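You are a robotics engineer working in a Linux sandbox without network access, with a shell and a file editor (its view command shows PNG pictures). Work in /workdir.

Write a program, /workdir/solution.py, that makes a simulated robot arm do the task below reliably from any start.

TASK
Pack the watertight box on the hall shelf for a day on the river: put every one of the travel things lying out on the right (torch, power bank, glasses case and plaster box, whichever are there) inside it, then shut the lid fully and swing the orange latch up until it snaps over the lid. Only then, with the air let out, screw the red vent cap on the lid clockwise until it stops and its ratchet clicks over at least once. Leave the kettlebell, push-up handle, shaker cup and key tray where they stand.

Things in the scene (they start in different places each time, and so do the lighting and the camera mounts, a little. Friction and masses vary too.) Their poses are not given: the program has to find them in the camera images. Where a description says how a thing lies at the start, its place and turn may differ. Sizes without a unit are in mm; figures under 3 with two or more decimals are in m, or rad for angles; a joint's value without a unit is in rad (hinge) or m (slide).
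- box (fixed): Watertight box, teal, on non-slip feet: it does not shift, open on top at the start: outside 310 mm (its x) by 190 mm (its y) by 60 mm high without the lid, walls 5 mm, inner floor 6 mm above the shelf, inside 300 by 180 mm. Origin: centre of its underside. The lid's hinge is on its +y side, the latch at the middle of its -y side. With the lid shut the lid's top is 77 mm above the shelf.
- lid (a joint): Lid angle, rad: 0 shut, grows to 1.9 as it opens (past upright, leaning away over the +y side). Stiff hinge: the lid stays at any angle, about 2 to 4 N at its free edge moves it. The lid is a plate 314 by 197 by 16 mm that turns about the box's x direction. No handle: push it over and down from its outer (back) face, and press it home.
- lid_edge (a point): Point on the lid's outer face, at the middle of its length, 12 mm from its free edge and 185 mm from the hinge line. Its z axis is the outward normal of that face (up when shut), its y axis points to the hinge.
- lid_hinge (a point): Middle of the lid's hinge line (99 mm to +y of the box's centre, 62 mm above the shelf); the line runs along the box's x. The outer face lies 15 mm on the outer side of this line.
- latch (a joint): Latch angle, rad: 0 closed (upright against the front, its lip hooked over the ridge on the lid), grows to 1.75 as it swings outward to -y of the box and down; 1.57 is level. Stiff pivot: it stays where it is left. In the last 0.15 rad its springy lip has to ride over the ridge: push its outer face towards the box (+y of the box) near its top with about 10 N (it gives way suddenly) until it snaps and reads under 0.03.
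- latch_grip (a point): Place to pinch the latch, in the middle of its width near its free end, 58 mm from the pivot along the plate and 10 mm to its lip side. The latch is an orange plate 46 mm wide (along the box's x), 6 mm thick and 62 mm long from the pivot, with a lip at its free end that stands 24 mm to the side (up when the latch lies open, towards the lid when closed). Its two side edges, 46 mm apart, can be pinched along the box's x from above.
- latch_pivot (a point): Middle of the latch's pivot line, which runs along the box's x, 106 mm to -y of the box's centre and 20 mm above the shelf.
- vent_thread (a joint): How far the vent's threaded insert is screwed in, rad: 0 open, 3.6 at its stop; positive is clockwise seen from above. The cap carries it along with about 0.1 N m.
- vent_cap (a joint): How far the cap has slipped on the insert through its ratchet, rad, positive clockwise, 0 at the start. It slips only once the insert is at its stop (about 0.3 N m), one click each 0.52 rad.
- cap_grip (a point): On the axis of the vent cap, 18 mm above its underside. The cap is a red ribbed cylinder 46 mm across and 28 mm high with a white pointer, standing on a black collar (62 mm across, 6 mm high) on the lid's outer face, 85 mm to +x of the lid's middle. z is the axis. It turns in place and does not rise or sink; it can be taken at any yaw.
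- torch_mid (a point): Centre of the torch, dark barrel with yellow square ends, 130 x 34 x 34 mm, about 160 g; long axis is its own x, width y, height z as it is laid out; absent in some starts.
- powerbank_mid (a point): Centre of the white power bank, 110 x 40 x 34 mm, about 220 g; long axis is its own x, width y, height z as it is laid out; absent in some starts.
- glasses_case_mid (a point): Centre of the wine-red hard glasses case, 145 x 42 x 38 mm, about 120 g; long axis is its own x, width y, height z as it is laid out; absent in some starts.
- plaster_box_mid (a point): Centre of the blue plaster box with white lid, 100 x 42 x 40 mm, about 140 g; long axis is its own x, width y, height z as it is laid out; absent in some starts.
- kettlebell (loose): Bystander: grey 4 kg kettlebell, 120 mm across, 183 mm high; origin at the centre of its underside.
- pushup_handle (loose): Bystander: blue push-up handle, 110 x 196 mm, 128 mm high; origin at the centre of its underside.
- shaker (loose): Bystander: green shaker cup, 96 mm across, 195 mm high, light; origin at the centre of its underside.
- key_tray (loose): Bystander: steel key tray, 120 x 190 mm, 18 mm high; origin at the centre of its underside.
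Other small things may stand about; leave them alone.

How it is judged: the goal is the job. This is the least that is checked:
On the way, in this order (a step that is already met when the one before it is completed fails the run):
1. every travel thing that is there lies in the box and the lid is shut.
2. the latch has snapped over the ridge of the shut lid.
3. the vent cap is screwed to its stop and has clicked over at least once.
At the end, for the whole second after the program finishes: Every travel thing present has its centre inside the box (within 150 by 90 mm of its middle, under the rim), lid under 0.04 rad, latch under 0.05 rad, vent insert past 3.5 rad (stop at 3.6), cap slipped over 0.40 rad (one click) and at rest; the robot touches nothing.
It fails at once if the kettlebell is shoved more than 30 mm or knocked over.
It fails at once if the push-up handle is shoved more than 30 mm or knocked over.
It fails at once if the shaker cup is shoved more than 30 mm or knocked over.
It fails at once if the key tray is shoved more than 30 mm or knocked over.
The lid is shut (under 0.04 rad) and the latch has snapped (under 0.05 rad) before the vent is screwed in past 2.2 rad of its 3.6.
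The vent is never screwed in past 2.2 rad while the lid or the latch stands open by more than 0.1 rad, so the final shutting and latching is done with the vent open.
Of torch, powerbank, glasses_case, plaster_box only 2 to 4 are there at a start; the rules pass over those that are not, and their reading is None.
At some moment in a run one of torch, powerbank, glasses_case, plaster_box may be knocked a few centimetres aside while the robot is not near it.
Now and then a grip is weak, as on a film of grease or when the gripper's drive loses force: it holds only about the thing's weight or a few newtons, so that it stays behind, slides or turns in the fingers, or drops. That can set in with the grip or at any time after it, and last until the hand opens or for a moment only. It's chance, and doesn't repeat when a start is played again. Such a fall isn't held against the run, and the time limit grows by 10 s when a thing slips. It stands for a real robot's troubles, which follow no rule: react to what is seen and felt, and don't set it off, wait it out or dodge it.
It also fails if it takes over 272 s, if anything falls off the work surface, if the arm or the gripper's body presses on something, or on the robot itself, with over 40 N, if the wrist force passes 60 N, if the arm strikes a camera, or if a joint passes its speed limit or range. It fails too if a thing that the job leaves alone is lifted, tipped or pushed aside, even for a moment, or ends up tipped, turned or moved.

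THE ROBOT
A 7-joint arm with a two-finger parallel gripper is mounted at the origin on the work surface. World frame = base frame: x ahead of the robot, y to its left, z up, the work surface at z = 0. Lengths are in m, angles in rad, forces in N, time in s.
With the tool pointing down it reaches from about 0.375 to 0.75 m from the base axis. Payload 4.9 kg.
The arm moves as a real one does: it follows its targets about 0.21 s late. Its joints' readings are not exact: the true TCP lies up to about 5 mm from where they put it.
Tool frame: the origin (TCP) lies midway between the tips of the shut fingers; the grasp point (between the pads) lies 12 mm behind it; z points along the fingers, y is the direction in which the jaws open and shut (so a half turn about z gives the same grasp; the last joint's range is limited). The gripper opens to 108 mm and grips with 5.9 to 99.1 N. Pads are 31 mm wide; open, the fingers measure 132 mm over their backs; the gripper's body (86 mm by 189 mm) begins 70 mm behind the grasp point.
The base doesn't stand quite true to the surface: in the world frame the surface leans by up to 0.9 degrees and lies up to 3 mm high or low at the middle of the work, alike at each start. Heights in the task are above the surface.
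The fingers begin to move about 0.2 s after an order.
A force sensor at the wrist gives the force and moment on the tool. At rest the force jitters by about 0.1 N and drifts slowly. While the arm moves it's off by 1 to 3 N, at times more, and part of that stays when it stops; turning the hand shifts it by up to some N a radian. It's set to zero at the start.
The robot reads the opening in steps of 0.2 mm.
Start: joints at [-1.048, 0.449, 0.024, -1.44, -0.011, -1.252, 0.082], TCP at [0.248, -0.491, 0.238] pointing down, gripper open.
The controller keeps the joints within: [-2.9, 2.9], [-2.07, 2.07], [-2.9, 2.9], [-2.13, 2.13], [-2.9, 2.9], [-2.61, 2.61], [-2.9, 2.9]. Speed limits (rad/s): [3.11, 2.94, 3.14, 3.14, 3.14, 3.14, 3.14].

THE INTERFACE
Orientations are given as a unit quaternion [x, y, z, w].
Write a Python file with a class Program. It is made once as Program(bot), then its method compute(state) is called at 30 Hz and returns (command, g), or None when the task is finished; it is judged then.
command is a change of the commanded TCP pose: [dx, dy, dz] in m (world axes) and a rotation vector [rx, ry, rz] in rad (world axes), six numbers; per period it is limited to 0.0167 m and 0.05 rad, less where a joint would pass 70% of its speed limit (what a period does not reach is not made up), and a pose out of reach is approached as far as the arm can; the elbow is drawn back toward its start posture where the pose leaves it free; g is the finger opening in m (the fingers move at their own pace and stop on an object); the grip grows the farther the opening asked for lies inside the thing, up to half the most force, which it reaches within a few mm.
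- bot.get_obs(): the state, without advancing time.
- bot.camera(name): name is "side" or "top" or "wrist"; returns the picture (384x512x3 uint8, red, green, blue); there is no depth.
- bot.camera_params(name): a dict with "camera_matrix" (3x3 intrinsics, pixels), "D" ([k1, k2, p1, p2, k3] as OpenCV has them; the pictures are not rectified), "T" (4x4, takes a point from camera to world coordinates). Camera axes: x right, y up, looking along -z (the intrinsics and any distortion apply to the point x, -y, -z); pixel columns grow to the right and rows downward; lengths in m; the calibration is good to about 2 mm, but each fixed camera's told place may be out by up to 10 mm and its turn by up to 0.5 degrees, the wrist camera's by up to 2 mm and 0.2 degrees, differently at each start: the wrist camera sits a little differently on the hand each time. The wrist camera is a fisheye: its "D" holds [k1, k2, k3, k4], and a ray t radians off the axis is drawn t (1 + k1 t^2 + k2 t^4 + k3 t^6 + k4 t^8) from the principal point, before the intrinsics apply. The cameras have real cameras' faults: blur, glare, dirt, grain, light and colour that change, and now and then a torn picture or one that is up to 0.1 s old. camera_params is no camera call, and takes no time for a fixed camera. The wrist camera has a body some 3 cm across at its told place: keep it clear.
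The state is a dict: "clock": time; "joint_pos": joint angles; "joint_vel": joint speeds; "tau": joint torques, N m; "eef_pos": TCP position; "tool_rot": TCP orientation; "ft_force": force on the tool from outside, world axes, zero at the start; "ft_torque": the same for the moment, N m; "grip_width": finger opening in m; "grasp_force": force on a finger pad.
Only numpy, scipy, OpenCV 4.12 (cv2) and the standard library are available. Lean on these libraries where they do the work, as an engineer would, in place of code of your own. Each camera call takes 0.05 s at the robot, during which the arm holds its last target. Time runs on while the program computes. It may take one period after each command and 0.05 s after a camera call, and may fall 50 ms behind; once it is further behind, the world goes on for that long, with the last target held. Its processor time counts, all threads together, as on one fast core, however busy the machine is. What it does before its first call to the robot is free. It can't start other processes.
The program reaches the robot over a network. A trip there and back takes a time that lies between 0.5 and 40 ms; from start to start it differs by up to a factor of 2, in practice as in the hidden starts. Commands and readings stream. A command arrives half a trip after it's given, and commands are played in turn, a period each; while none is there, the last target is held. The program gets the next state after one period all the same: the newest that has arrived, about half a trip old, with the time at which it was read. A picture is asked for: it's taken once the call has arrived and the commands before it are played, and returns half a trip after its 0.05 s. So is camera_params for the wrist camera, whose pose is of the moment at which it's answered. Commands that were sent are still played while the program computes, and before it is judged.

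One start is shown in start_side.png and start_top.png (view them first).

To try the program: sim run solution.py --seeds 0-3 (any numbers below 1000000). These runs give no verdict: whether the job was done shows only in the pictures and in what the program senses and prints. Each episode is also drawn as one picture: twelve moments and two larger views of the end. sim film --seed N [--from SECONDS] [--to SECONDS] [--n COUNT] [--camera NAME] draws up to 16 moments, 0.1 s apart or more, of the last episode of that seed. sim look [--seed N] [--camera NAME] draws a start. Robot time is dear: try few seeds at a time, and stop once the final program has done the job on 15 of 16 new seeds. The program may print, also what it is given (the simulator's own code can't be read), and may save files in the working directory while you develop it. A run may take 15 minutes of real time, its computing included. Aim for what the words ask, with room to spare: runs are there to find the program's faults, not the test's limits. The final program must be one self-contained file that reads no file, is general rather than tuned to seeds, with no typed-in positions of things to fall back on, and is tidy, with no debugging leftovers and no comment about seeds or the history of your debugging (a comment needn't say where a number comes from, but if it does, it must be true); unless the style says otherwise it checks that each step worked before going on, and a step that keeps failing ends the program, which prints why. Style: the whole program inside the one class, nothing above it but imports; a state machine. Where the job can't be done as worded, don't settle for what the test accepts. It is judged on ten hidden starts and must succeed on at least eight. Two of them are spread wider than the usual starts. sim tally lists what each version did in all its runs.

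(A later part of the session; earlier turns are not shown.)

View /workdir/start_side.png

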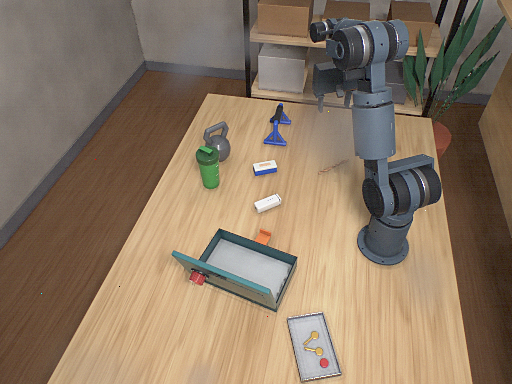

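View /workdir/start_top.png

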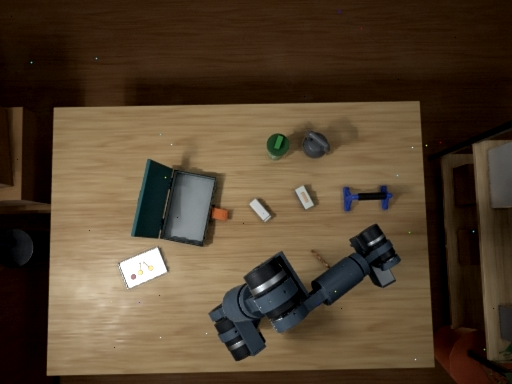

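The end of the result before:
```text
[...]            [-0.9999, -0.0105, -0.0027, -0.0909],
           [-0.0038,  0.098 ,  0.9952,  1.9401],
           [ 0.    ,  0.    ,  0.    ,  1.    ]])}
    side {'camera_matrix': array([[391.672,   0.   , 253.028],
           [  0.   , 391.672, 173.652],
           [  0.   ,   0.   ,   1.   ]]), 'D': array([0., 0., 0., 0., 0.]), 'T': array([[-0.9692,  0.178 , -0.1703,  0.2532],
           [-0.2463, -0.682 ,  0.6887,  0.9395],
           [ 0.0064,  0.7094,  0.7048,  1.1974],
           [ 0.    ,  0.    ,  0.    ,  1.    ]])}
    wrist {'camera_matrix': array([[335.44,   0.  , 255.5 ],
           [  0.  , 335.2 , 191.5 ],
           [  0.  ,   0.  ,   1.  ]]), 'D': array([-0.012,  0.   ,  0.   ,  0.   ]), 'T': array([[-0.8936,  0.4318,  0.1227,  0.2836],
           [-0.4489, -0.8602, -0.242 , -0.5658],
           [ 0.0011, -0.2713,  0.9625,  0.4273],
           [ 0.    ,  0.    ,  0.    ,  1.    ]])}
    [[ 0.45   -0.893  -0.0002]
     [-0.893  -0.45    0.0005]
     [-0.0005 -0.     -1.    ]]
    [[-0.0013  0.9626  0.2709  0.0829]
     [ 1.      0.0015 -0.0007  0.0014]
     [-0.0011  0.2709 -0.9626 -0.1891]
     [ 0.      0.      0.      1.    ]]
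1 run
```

```bash
cd /workdir; cat > dev/p1.py <<'E'
import numpy as np, cv2, pickle, os, glob
from scipy.spatial.transform import Rotation as R
np.set_printoptions(precision=4,suppress=True,linewidth=150)
class Program:
    def __init__(s,bot):
        s.bot=bot; s.o=bot.get_obs(); s.p=np.array(s.o['eef_pos']); s.r=R.from_quat(s.o['tool_rot']); s.g=0.108
        s.gen=s.main(); s.shots=[]; s.log=[]
    def compute(s,st):
        s.o=st; s.log.append((st,s.p.copy(),s.r.as_quat()))
        return next(s.gen,None)
    def rot(s,yaw): return R.from_euler('z',yaw)*R.from_euler('x',np.pi)
    def move(s,p,r,v=0.3,w=1.0):
        p0,r0=s.p.copy(),s.r; d=np.array(p)-p0; rv=(r*r0.inv()).as_rotvec()
        n=int(max(np.linalg.norm(d)/v,np.linalg.norm(rv)/w,0.3)*30*1.5)
        for i in range(1,n+1):
            a=(1-np.cos(np.pi*i/n))/2-(1-np.cos(np.pi*(i-1)/n))/2
            s.p=s.p+a*d; s.r=R.from_rotvec(a*rv)*s.r
            yield np.r_[a*d,a*rv],s.g
        for i in range(16): yield np.zeros(6),s.g
        print(round(s.o['clock'],2),s.o['eef_pos']-s.p,(R.from_quat(s.o['tool_rot'])*s.r.inv()).as_rotvec(),s.o['joint_pos'],s.o['ft_force'],s.o['ft_torque'])
    def shot(s,n):
        s.shots.append((n,s.bot.camera(n),s.bot.camera_params(n),s.o))
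    def main(s):
        for n in ('top','side','wrist'): s.shot(n)
        yield from s.move([0.3,-0.42,0.34],s.rot(-0.8)); s.shot('wrist')
        yield from s.move([0.53,-0.2,0.34],s.rot(-0.2)); s.shot('wrist')
        yield from s.move([0.53,0.2,0.36],s.rot(0.0)); s.shot('wrist'); s.shot('top'); s.shot('side')
        k=int(s.shots[0][2]['T'][0][3]*1e6)%100000
        print('key',k)
        pickle.dump((s.shots,s.log),open(f'/workdir/data/s_{k}.pkl','wb'))
E
sim run dev/p1.py --seeds 0-5; ls data
```

```text
seed 0: ran (7.67 s)
  peaks (forces smoothed over 0.04 s; joint_speed as a share of its limit): {'wrist_N': 1.48, 'joint_speed': 0.16}
  printed:
    1.39 [-0.0006 -0.0008 -0.0004] [-0.0005  0.001  -0.0012] [-0.9432  0.3166  0.0979 -1.3505 -0.0317 -1.4762 -0.046 ] [-0.6412  0.0489 -0.1459] [0.0032 0.0077 0.0012]
    3.57 [-0.0004 -0.0009  0.0004] [-0.0008 -0.0005 -0.0012] [-0.4548  0.4033  0.2603 -1.2199 -0.102  -1.5301 -0.0093] [-0.8125 -0.1169  0.024 ] [0.0284 0.0109 0.006 ]
    6.17 [ 0.0002 -0.0009  0.0003] [-0.0004 -0.0008 -0.0011] [ 0.2548  0.399   0.2844 -1.1721 -0.11   -1.5843  0.5175] [-0.6434 -0.04   -0.1025] [ 0.0331 -0.0062  0.0028]
    key 33465
seed 1: ran (7.67 s)
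  peaks (forces smoothed over 0.04 s; joint_speed as a share of its limit): {'wrist_N': 1.47, 'joint_speed': 0.16}
  printed:
    1.39 [-0.0006 -0.0008 -0.0004] [-0.0005  0.001  -0.0012] [-0.9432  0.3166  0.0979 -1.3505 -0.0317 -1.4762 -0.0459] [ 0.316  -0.149   0.3049] [-0.0067 -0.0028  0.0035]
    3.57 [-0.0004 -0.0009  0.0004] [-0.0008 -0.0005 -0.0012] [-0.4548  0.4033  0.2603 -1.2199 -0.102  -1.5301 -0.0093] [ 0.1764  0.5411 -0.493 ] [ 0.0231 -0.0207  0.0167]
    6.17 [ 0.0002 -0.0009  0.0003] [-0.0004 -0.0008 -0.0011] [ 0.2548  0.399   0.2844 -1.1721 -0.11   -1.5843  0.5175] [-0.165   0.512  -0.0587] [ 0.0344 -0.0049  0.0073]
    key 10837
seed 2: ran (7.72 s)
  peaks (forces smoothed over 0.04 s; joint_speed as a share of its limit): {'wrist_N': 1.47, 'joint_speed': 0.16}
  printed:
    1.41 [-0.0006 -0.0008 -0.0004] [-0.0005  0.001  -0.0012] [-0.9434  0.3166  0.0981 -1.3506 -0.0317 -1.4761 -0.0459] [-0.0225 -0.2543 -0.051 ] [ 0.0053 -0.0007  0.0026]
    3.59 [-0.0004 -0.0009  0.0004] [-0.0009 -0.0005 -0.0012] [-0.4552  0.4032  0.2608 -1.2201 -0.1022 -1.5301 -0.0092] [ 0.3346 -0.4204  0.1545] [ 0.0243 -0.0148  0.0036]
    6.2 [ 0.0002 -0.0009  0.0003] [-0.0004 -0.0008 -0.0011] [ 0.2544  0.3989  0.285  -1.1723 -0.1102 -1.5843  0.5177] [ 0.4453  0.2291 -0.1549] [ 0.0381 -0.0083  0.0057]
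    key 25675
seed 3: ran (7.73 s)
  peaks (forces smoothed over 0.04 s; joint_speed as a share of its limit): {'wrist_N': 1.47, 'joint_speed': 0.16}
  printed:
    1.41 [-0.0006 -0.0008 -0.0004] [-0.0005  0.001  -0.0012] [-0.9434  0.3166  0.0981 -1.3506 -0.0317 -1.4761 -0.0459] [ 0.1554 -0.2925 -0.4613] [-0.0001  0.007   0.0092]
    3.59 [-0.0004 -0.0009  0.0004] [-0.0009 -0.0005 -0.0012] [-0.4552  0.4032  0.2608 -1.2201 -0.1022 -1.5301 -0.0092] [-0.1555 -0.2228 -0.3508] [ 0.0268 -0.0097 -0.0014]
    6.21 [ 0.0002 -0.0009  0.0003] [-0.0004 -0.0008 -0.0011] [ 0.2544  0.3989  0.285  -1.1723 -0.1102 -1.5843  0.5177] [-0.2006 -0.3274 -0.0335] [ 0.0387 -0.0141  0.0029]
    key 38239
seed 4: ran (7.69 s)
  peaks (forces smoothed over 0.04 s; joint_speed as a share of its limit): {'wrist_N': 1.47, 'joint_speed': 0.16}
  printed:
    1.4 [-0.0006 -0.0008 -0.0004] [-0.0005  0.001  -0.0012] [-0.9432  0.3166  0.0979 -1.3505 -0.0317 -1.4762 -0.046 ] [ 0.4453  0.1977 -0.0408] [ 0.0034 -0.0063 -0.0061]
    3.58 [-0.0004 -0.0009  0.0004] [-0.0008 -0.0005 -0.0012] [-0.4548  0.4033  0.2603 -1.2199 -0.102  -1.5301 -0.0093] [0.712  0.1127 0.3779] [ 0.0298 -0.0407  0.0034]
    6.19 [ 0.0002 -0.0008  0.0003] [-0.0004 -0.0008 -0.0011] [ 0.2548  0.399   0.2844 -1.1721 -0.11   -1.5843  0.5175] [ 0.3023 -0.0954 -0.2255] [ 0.0329 -0.0411  0.0058]
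    key 12697
seed 5: ran (7.68 s)
  peaks (forces smoothed over 0.04 s; joint_speed as a share of its limit): {'wrist_N': 1.46, 'joint_speed': 0.16}
  printed:
    1.4 [-0.0006 -0.0008 -0.0004] [-0.0006  0.001  -0.0012] [-0.9432  0.3166  0.0979 -1.3505 -0.0317 -1.4762 -0.0459] [ 0.0573 -0.6228  0.0369] [-0.0306 -0.0001 -0.0108]
    3.58 [-0.0004 -0.0009  0.0004] [-0.0008 -0.0005 -0.0012] [-0.4548  0.4033  0.2603 -1.2199 -0.102  -1.5301 -0.0093] [ 0.1289 -0.3597 -0.26  ] [-0.0057 -0.0209  0.012 ]
    6.18 [ 0.0002 -0.0009  0.0003] [-0.0004 -0.0008 -0.0011] [ 0.2548  0.399   0.2844 -1.1721 -0.11   -1.5843  0.5175] [ 0.1677 -0.5058 -0.0652] [ 0.0178 -0.0157  0.0025]
    key 22960
seed 0 drawn, picture: /workdir/pics/film_7_0.png
seed 1 drawn, picture: /workdir/pics/film_7_1.png
seed 2 drawn, picture: /workdir/pics/film_7_2.png
seed 3 drawn, picture: /workdir/pics/film_7_3.png
seed 4 drawn, picture: /workdir/pics/film_7_4.png
seed 5 drawn, picture: /workdir/pics/film_7_5.png
6 run
s_10837.pkl
s_12697.pkl
s_22960.pkl
s_25675.pkl
s_33465.pkl
s_38239.pkl
```

```bash
cd /workdir; i=0; for k in 33465 10837 25675 38239 12697 22960; do mv data/s_$k.pkl data/a$i.pkl; i=$((i+1)); done; python3 -c "
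import cv2,numpy as np,pickle
rows=[]
for i in range(6):
    sh,_=pickle.load(open(f'data/a{i}.pkl','rb'))
    rows.append(np.hstack([sh[j][1][...,::-1] for j in (3,4,5)]))
cv2.imwrite('m.png',np.vstack(rows[:3]));cv2.imwrite('m2.png',np.vstack(rows[3:]))
"
```

View /workdir/m.png

View /workdir/m2.png

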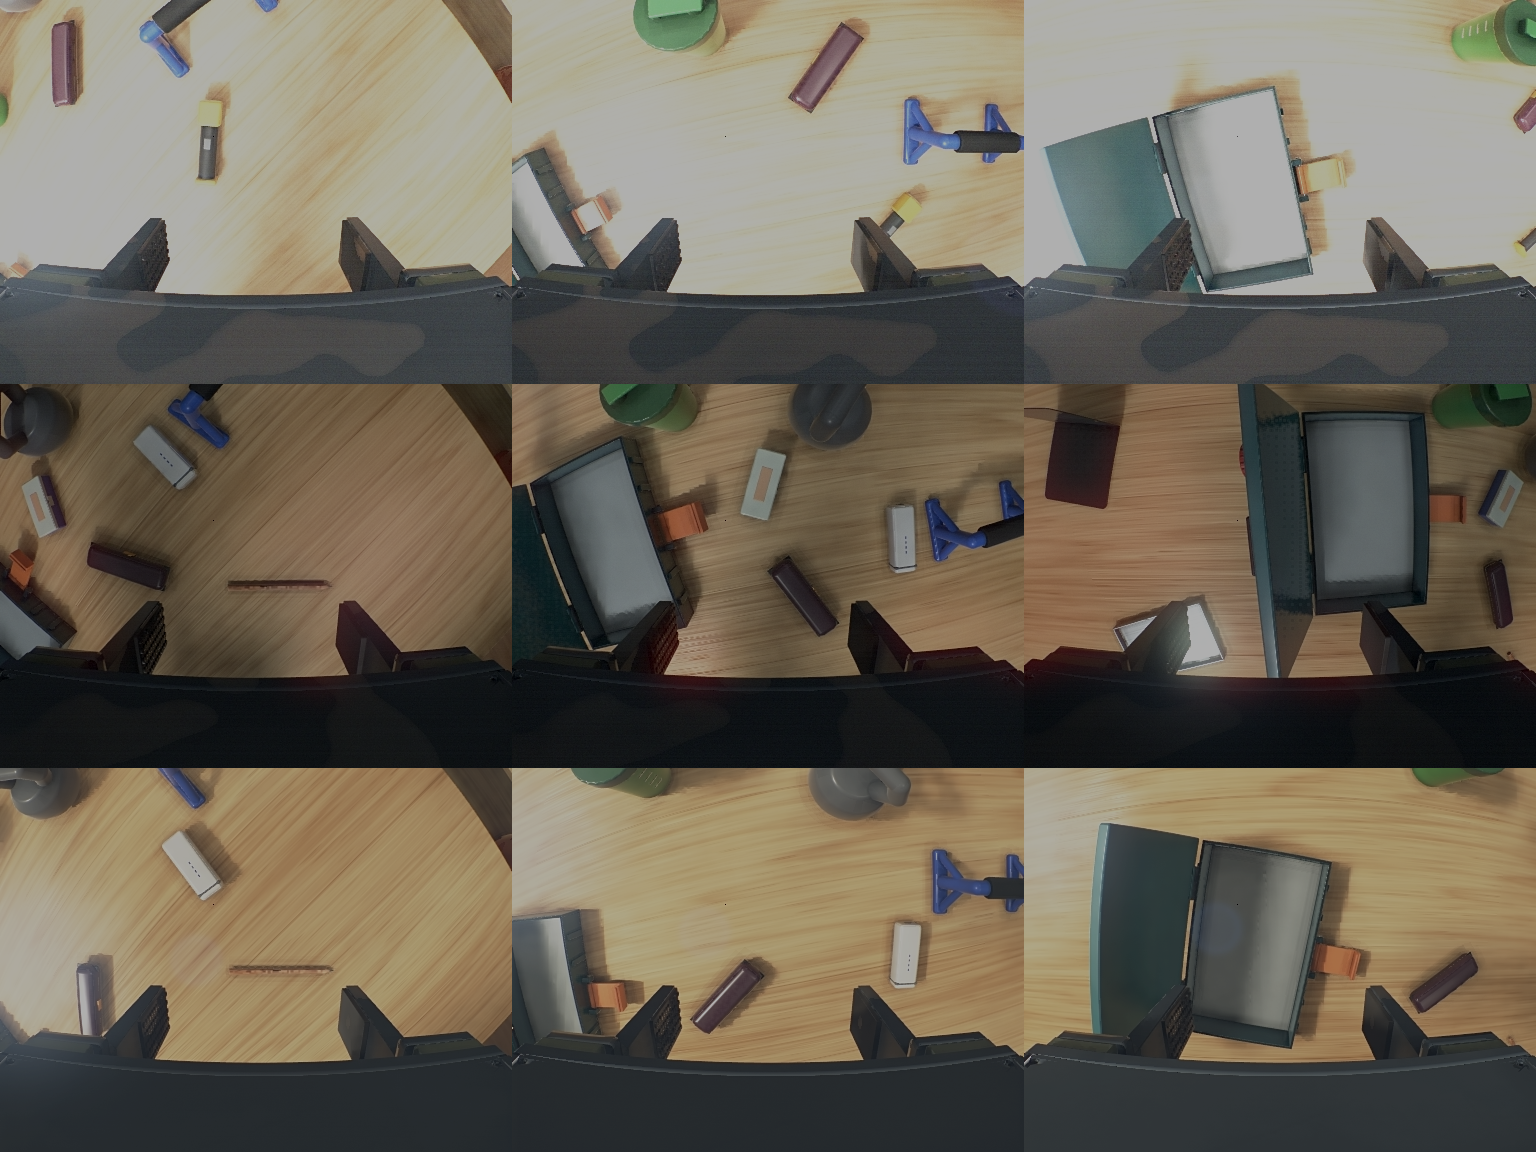

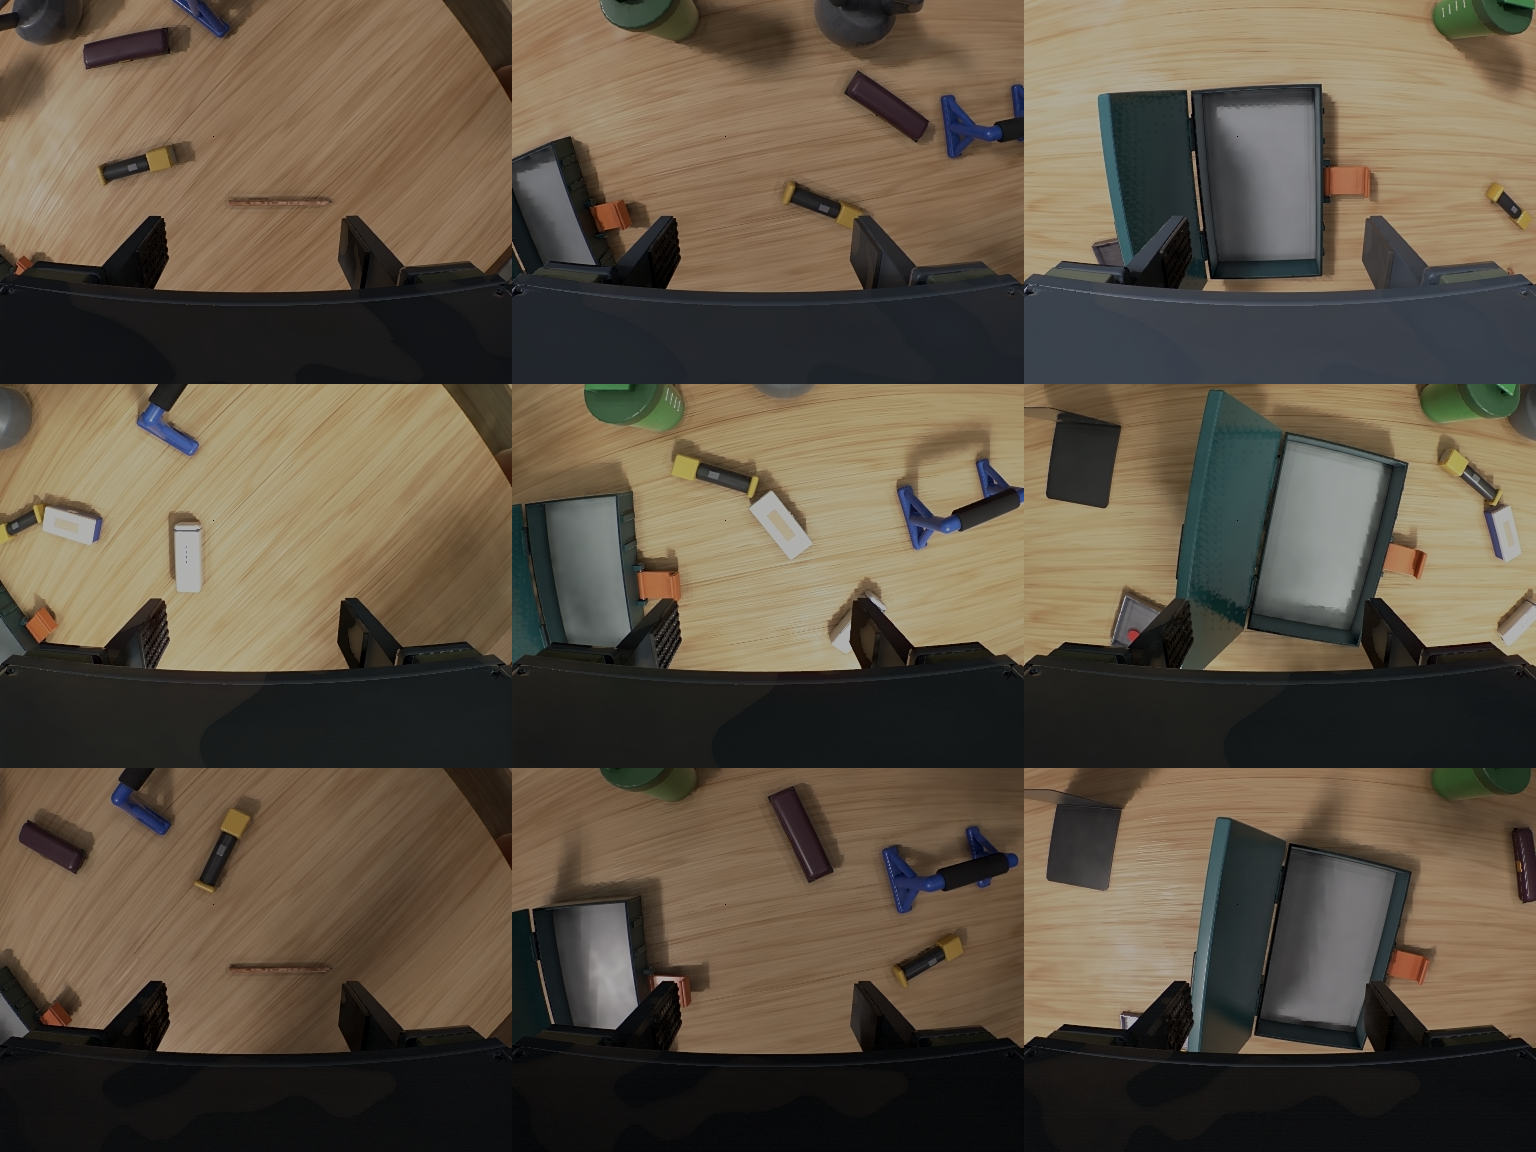

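```bash
cd /workdir; mkdir -p looks; time for s in $(seq 6 29); do for c in top side; do f=$(sim look --seed $s --camera $c | awk '{print $2}'); cp $f looks/${c}_$s.png; done; done; python3 -c "
import cv2,numpy as np
a=[cv2.imread(f'looks/top_{i}.png')[80:320,60:444] for i in range(6,30)]
cv2.imwrite('m.png',np.vstack([np.hstack(a[i:i+4]) for i in range(0,24,4)]))
a=[cv2.imread(f'looks/side_{i}.png')[70:310,90:474] for i in range(6,30)]
cv2.imwrite('m2.png',np.vstack([np.hstack(a[i:i+4]) for i in range(0,24,4)]))
"; sim tally
```

View /workdir/m.png

View /workdir/m2.png

```text
version 1, dev/p0.py: 1 runs, on seeds 0; peak wrist force 0 N, highest fall 0 mm, largest shift of a thing to be left alone 0 mm
version 2, dev/p1.py: 6 runs, on seeds 0-5; peak wrist force 2 N, highest fall 0 mm, largest shift of a thing to be left alone 0 mm
The program as it stands hasn't run.

real	0m59.526s
user	0m1.397s
sys	0m0.379s
```

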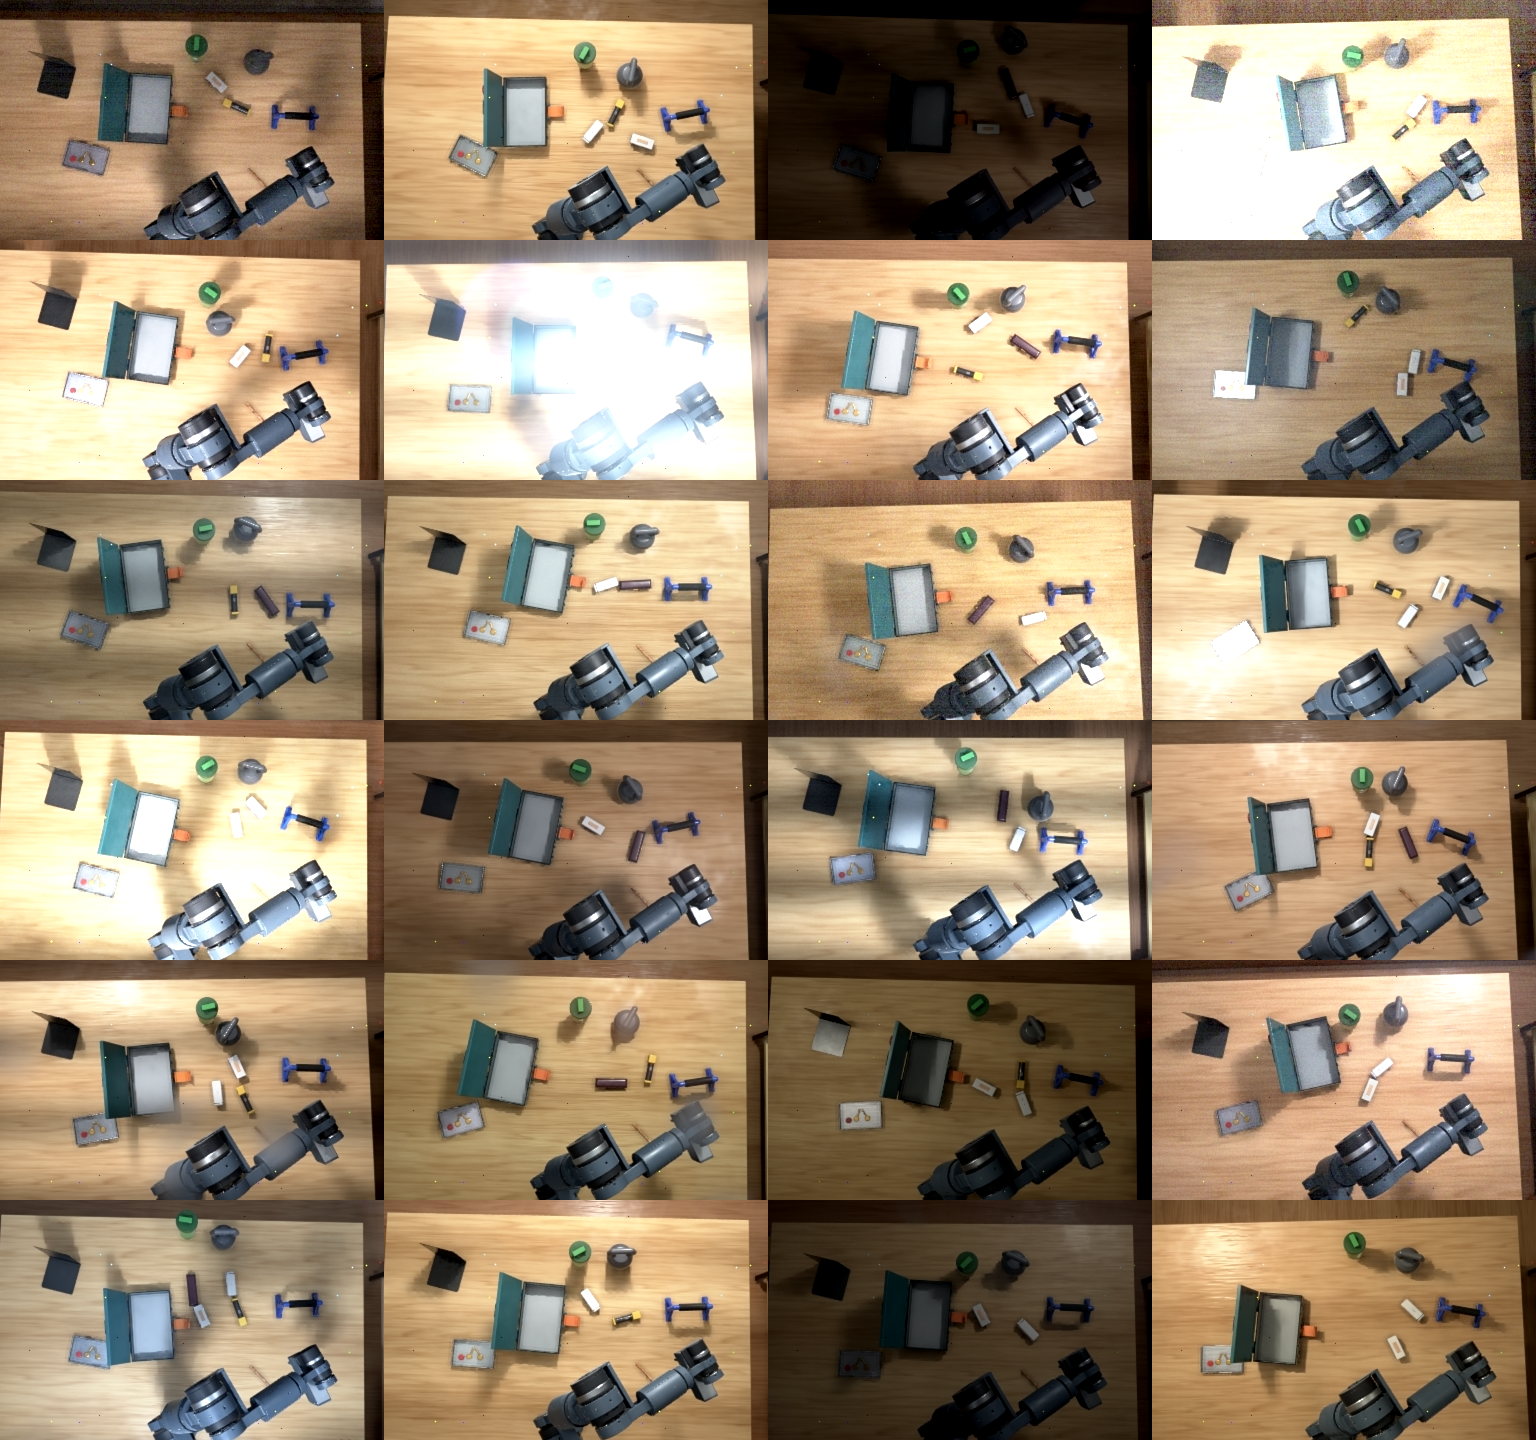

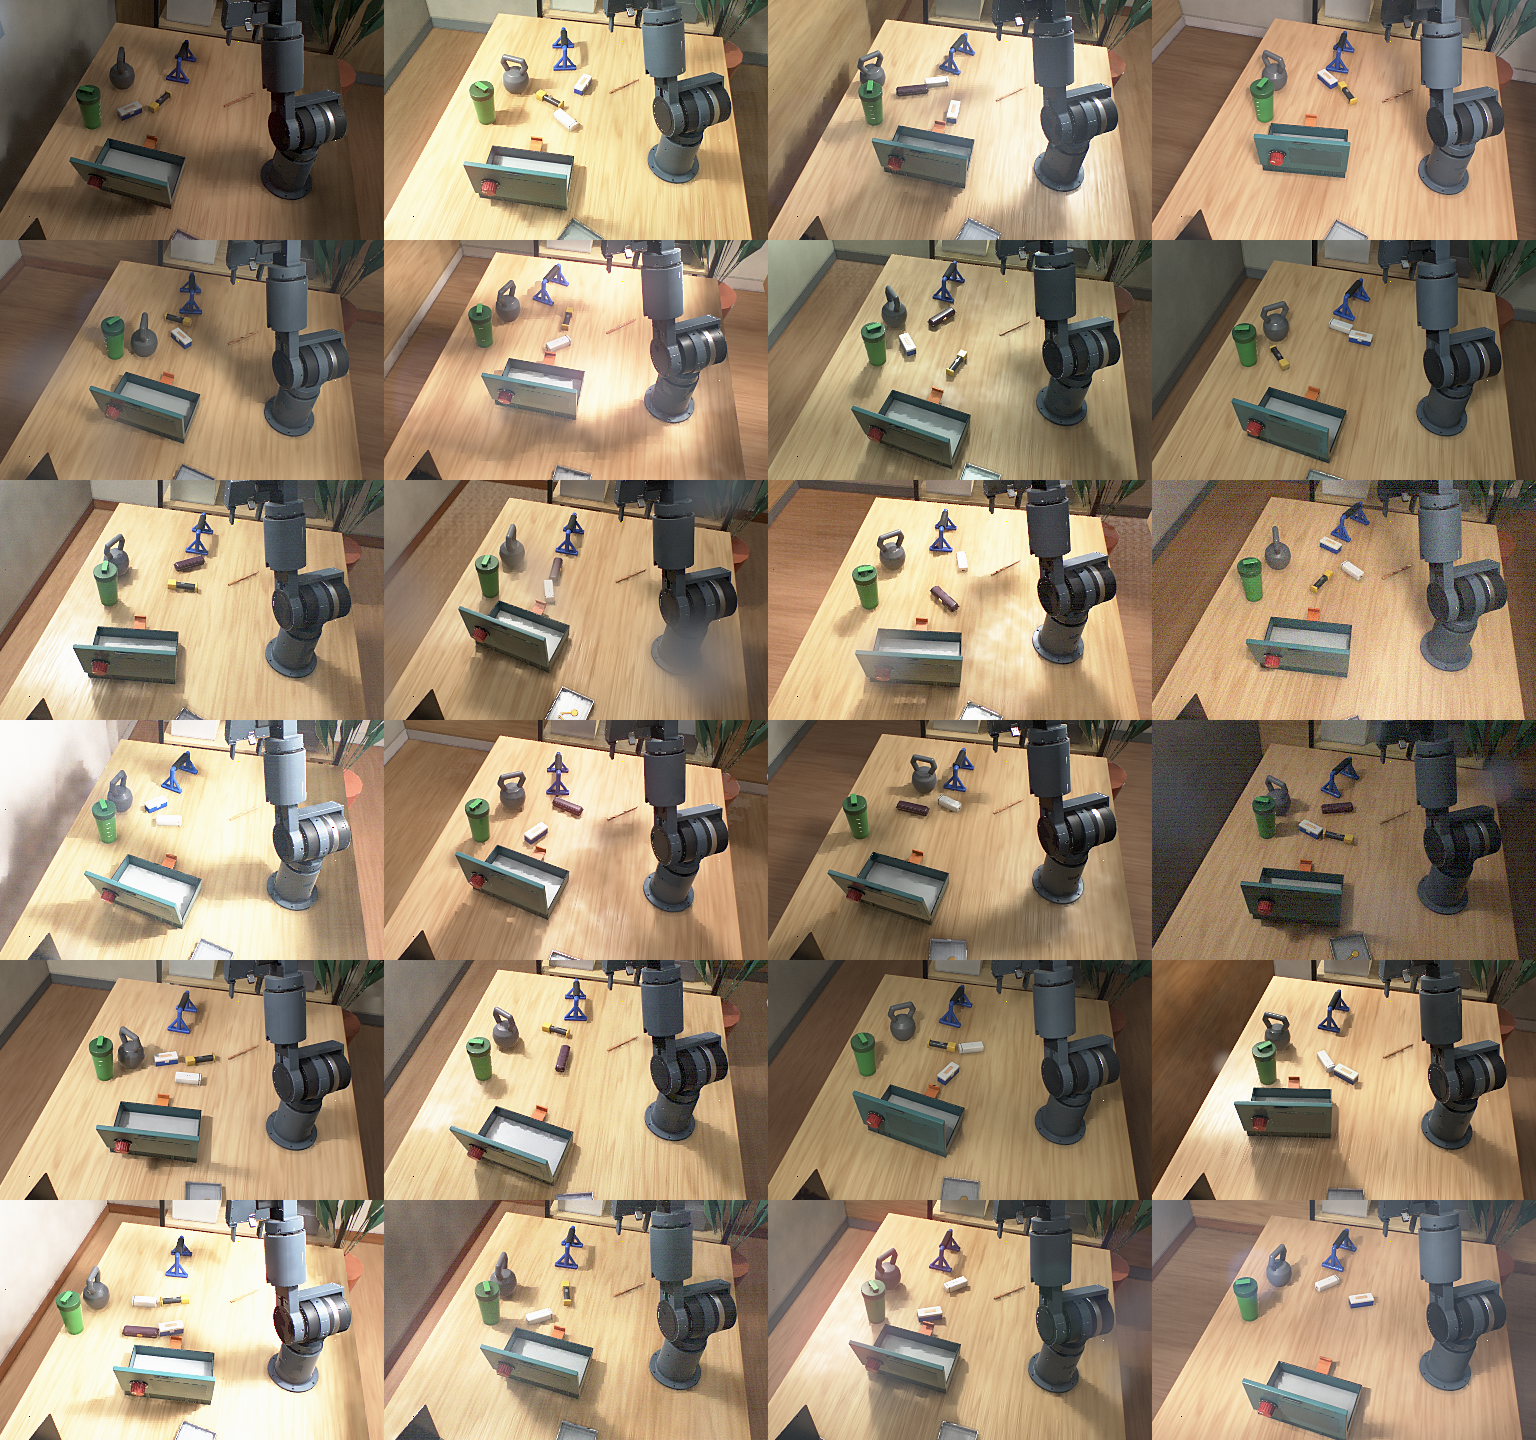

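```bash
cd /workdir; for s in $(seq 6 53); do for c in wrist; do f=$(sim look --seed $s --camera $c | awk '{print $2}'); cp $f looks/${c}_$s.png; done; done; python3 -c "
import cv2,numpy as np
a=[cv2.resize(cv2.imread(f'looks/wrist_{i}.png'),(256,192),interpolation=cv2.INTER_AREA) for i in range(6,54)]
cv2.imwrite('m.png',np.vstack([np.hstack(a[i:i+6]) for i in range(0,48,6)]))
"
```

View /workdir/m.png

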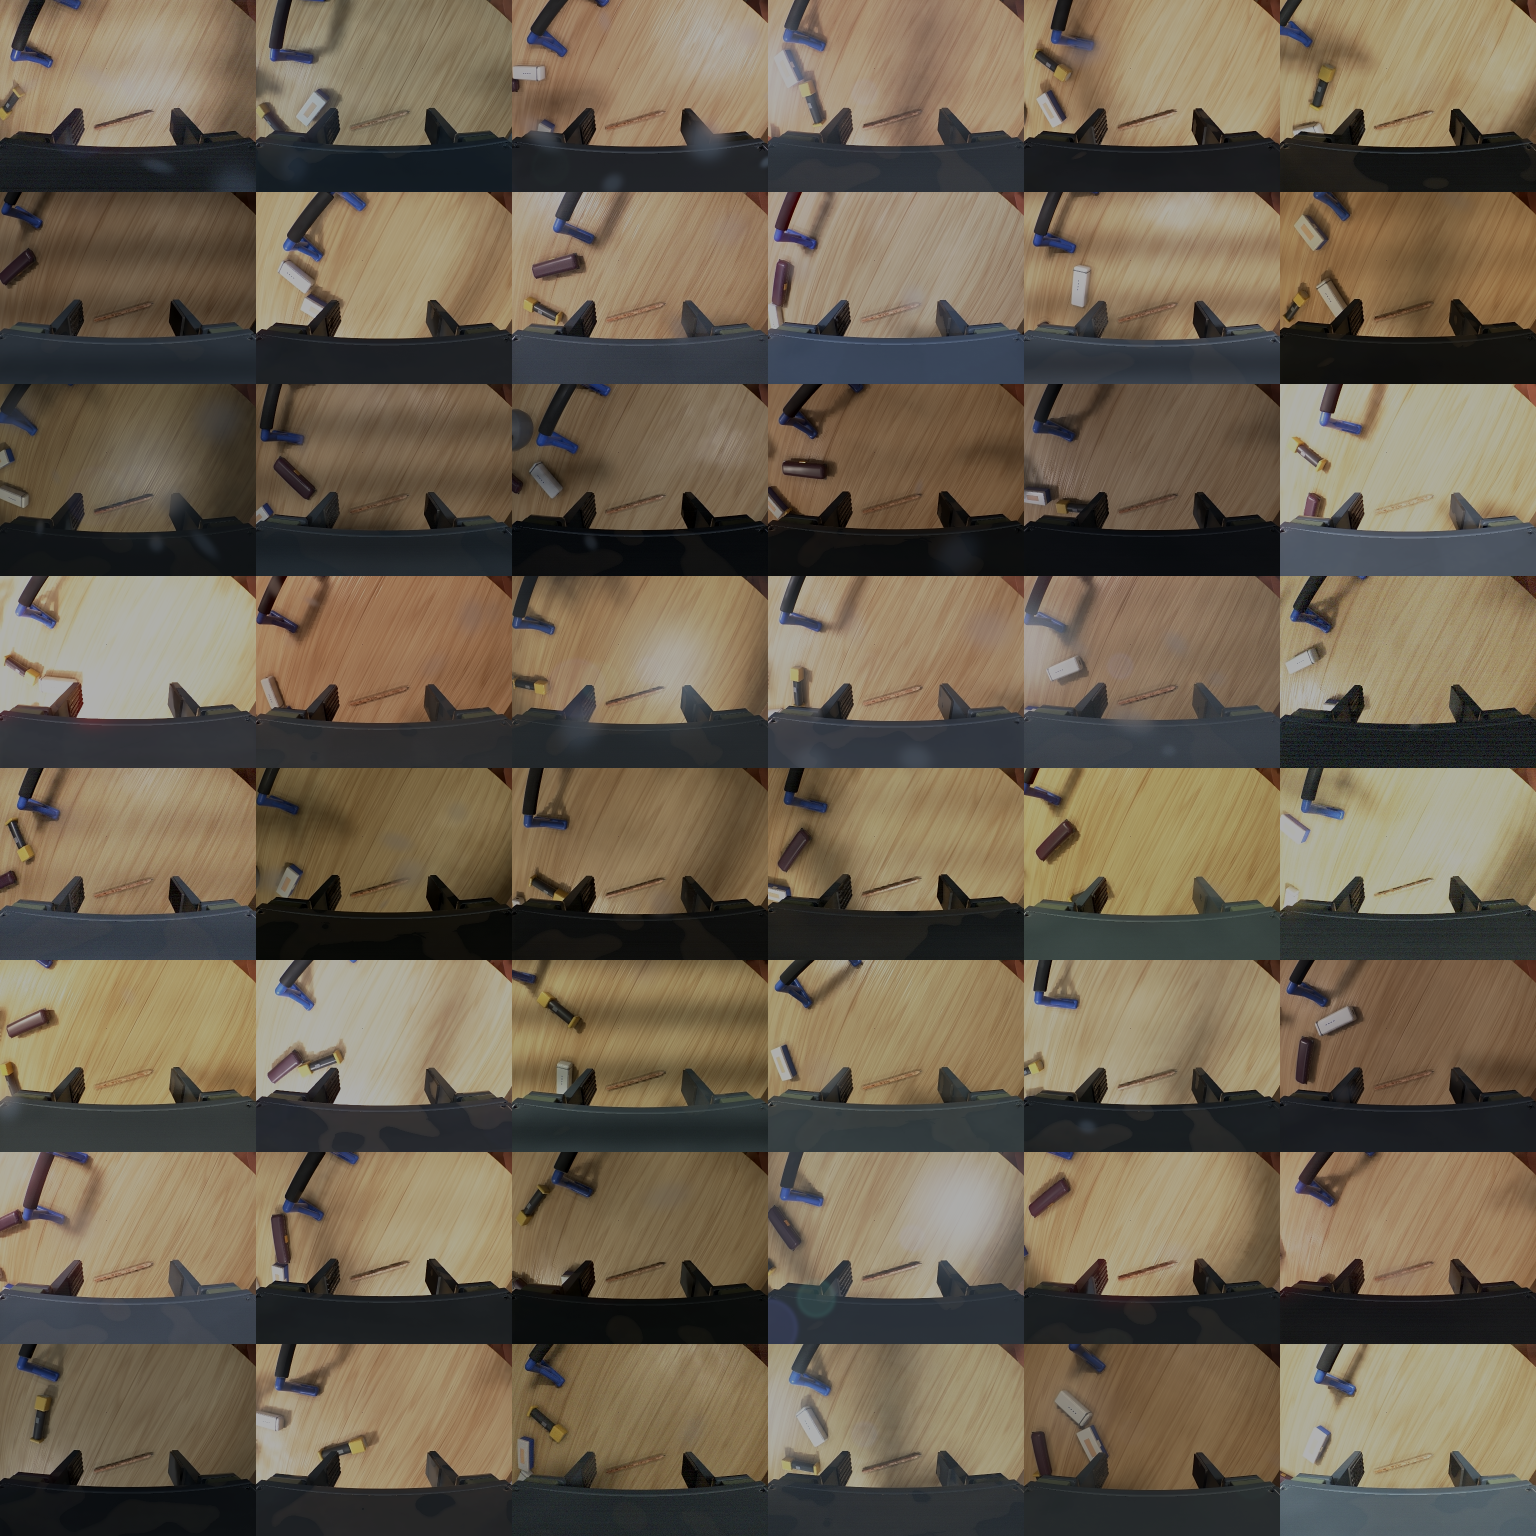

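View /workdir/pics/film_7_1.png

```bash
cd /workdir; cat > dev/kin.py <<'E'
import numpy as np,pickle
from scipy.spatial.transform import Rotation as R
from scipy.optimize import least_squares
np.set_printoptions(precision=4,suppress=True,linewidth=150)
_,log=pickle.load(open('data/a1.pkl','rb'))
Q=np.array([l[0]['joint_pos'] for l in log])[::3];P=np.array([l[0]['eef_pos'] for l in log])[::3];RR=R.from_quat([l[0]['tool_rot'] for l in log][::3])
import itertools
def fk(q,sg,off):
    ax='zyzyzyz';r=R.identity(len(q));p=np.zeros((len(q),3))
    for i in range(7):
        r=r*R.from_euler(ax[i],sg[i]*q[:,i]); p=p+r.apply(off[i])
    return p,r
best=[]
for sg in itertools.product([1,-1],repeat=7):
    _,r=fk(Q,sg,np.zeros((7,3))); d=r.inv()*RR; best.append(((d*d.mean().inv()).magnitude().max(),sg,d.mean().as_rotvec()))
best.sort(key=lambda b:b[0]);print(best[:3])
sg=best[0][1]
f=least_squares(lambda x:np.r_[(fk(Q,sg,x.reshape(7,3))[0]-P).ravel(),1e-5*x],np.zeros(21))
print(f.x.reshape(7,3),np.abs(f.fun).max())
t=np.array([l[0]['clock'] for l in log]);print(np.diff(t)[:20])
for l in log[:45:2]: print(round(l[0]['clock'],3),l[1],l[0]['eef_pos'],l[0]['ft_force'],l[0]['ft_torque'])
E
python3 dev/kin.py
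```

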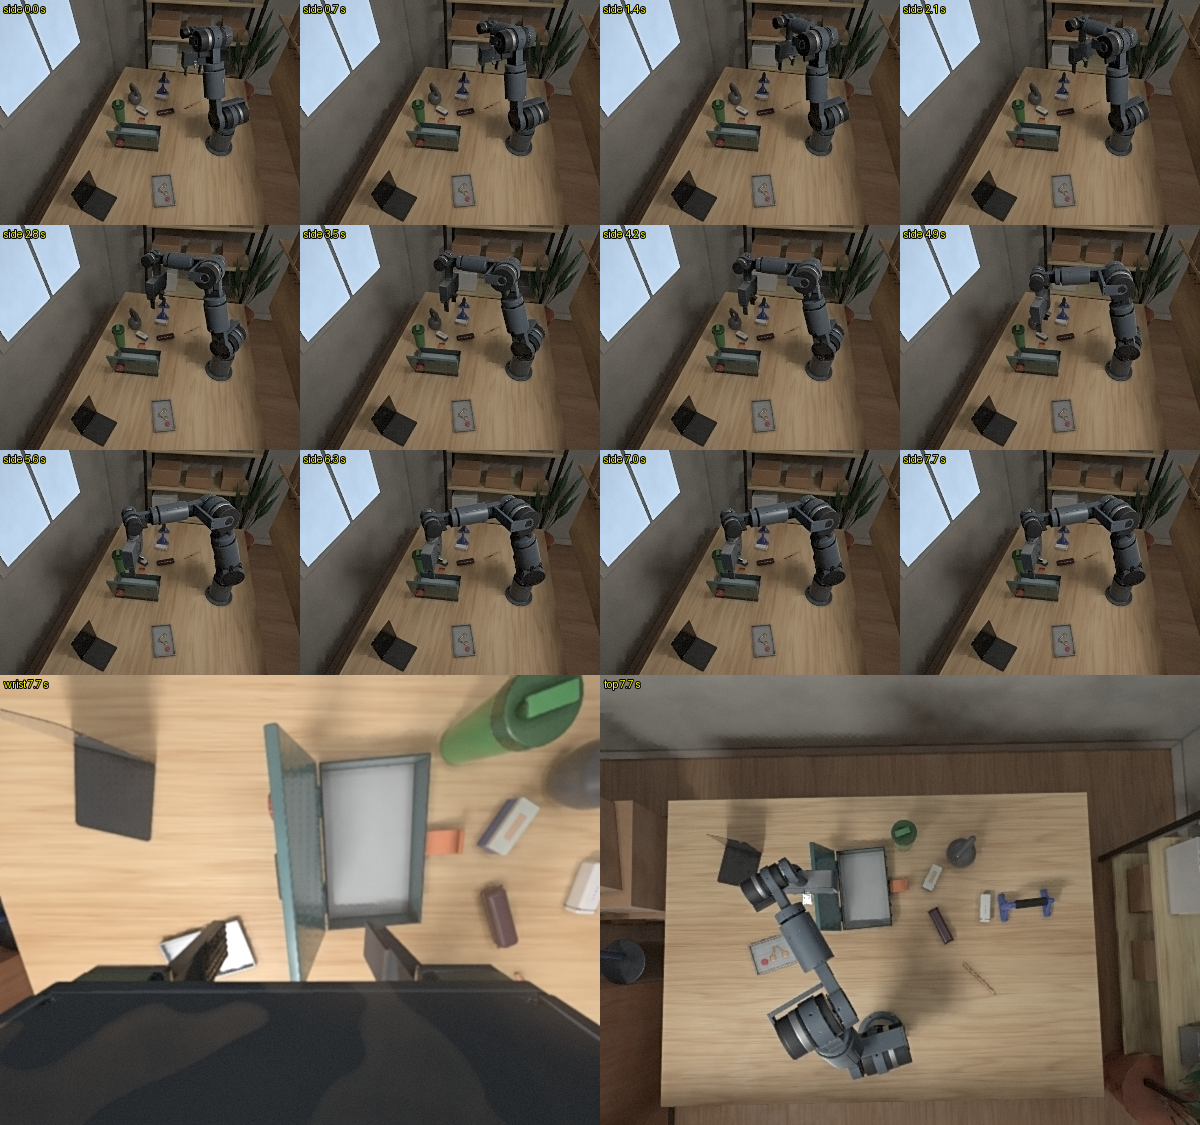

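```text
[(np.float64(7.992669221936386e-16), (1, 1, 1, -1, 1, -1, 1), array([-0.    ,  0.    ,  3.1416])), (np.float64(0.00855711721152596), (1, -1, 1, 1, 1, 1, 1), array([-0.0027,  0.0007,  3.1416])), (np.float64(0.11692192729847951), (1, 1, 1, -1, -1, -1, 1), array([-0.0354, -0.2115,  3.1274]))]
[[ 0.      0.0416  0.293 ]
 [-0.      0.0416  0.2301]
 [ 0.     -0.0363  0.2301]
 [-0.     -0.0363  0.1824]
 [ 0.     -0.0252  0.1824]
 [ 0.     -0.0252  0.177 ]
 [ 0.     -0.      0.177 ]] 2.9302943211086482e-06
[0.225  0.0333 0.0334 0.0333 0.0333 0.0334 0.0333 0.0333 0.0334 0.0333 0.0333 0.0334 0.0333 0.0333 0.0334 0.0333 0.0333 0.0334 0.0333 0.0333]
0.0 [ 0.2475 -0.491   0.2383] [ 0.2475 -0.491   0.2383] [0. 0. 0.] [ 0.0028 -0.0063  0.0019]
0.258 [ 0.2487 -0.4892  0.2408] [ 0.2475 -0.491   0.2383] [-0.1588  0.1497 -0.1252] [-0.0016 -0.0037  0.0004]
0.325 [ 0.2525 -0.4842  0.248 ] [ 0.2475 -0.4909  0.2385] [ 0.002  -0.2051 -0.1685] [-0.0392 -0.0011  0.0048]
0.392 [ 0.2583 -0.4763  0.2593] [ 0.2477 -0.4896  0.2398] [-0.7672 -0.5542 -0.6295] [-0.0504  0.039   0.0001]
0.458 [ 0.2656 -0.4664  0.2734] [ 0.2495 -0.4864  0.2437] [-1.1302 -0.753  -1.1956] [-0.0658  0.0678  0.0011]
0.525 [ 0.2737 -0.4555  0.2892] [ 0.2536 -0.4813  0.2513] [-0.671   0.6976 -0.5838] [-0.0755  0.0492 -0.0001]
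0.592 [ 0.2818 -0.4445  0.3049] [ 0.2597 -0.4741  0.2622] [-0.3149  0.1079 -0.8009] [-0.0459  0.0326 -0.0005]
0.658 [ 0.2892 -0.4346  0.319 ] [ 0.2668 -0.4655  0.2754] [ 0.281  -0.1045 -1.2484] [-0.0276  0.0237  0.0099]
0.725 [ 0.295  -0.4268  0.3303] [ 0.2745 -0.4559  0.2896] [-0.1518 -0.0526 -2.3999] [0.0014 0.0002 0.0029]
0.792 [ 0.2987 -0.4217  0.3375] [ 0.2821 -0.4464  0.3038] [0.1607 0.5794 0.3322] [ 0.0265 -0.0232  0.0031]
0.858 [ 0.3  -0.42  0.34] [ 0.2888 -0.4377  0.3166] [-0.3142  0.8308 -0.2185] [ 0.057  -0.0428  0.0038]
0.925 [ 0.3  -0.42  0.34] [ 0.2941 -0.4307  0.3267] [-0.1033  1.111   0.2421] [ 0.0851 -0.0618  0.0117]
0.992 [ 0.3  -0.42  0.34] [ 0.2974 -0.426   0.3332] [0.8467 0.6792 0.9304] [ 0.0794 -0.0621  0.0105]
1.058 [ 0.3  -0.42  0.34] [ 0.2987 -0.4234  0.3365] [-0.0018  0.0778  0.8014] [ 0.0594 -0.0271  0.0084]
1.125 [ 0.3  -0.42  0.34] [ 0.2991 -0.422   0.3378] [ 0.3067  0.4318 -0.0706] [ 0.0255 -0.0024  0.0112]
1.192 [ 0.3  -0.42  0.34] [ 0.2995 -0.4212  0.3384] [ 0.0396  0.3443 -0.2612] [ 0.0129 -0.0186  0.0149]
1.258 [ 0.3  -0.42  0.34] [ 0.2996 -0.4208  0.3389] [0.2592 0.6797 0.0367] [ 0.0095 -0.0177  0.0097]
1.325 [ 0.3  -0.42  0.34] [ 0.2995 -0.4208  0.3393] [0.001  0.6664 0.326 ] [ 0.0183 -0.0077 -0.0004]
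1.392 [ 0.3  -0.42  0.34] [ 0.2994 -0.4208  0.3396] [ 0.316  -0.149   0.3049] [-0.0067 -0.0028  0.0035]
1.533 [ 0.301 -0.419  0.34 ] [ 0.2997 -0.4204  0.34  ] [-0.0355  0.2597  0.3726] [ 0.0032 -0.0071  0.0027]
1.6 [ 0.3041 -0.4161  0.34  ] [ 0.2999 -0.4203  0.3401] [-0.2024  0.1701 -0.1938] [-0.0109  0.0025  0.0091]
1.667 [ 0.3091 -0.4113  0.34  ] [ 0.3006 -0.4197  0.3401] [-0.5492  0.23   -0.0121] [-0.0135  0.0334  0.0096]
1.733 [ 0.3161 -0.4046  0.34  ] [ 0.3024 -0.4182  0.3401] [-0.158   0.0765 -0.0599] [-0.0471  0.019   0.0053]
```

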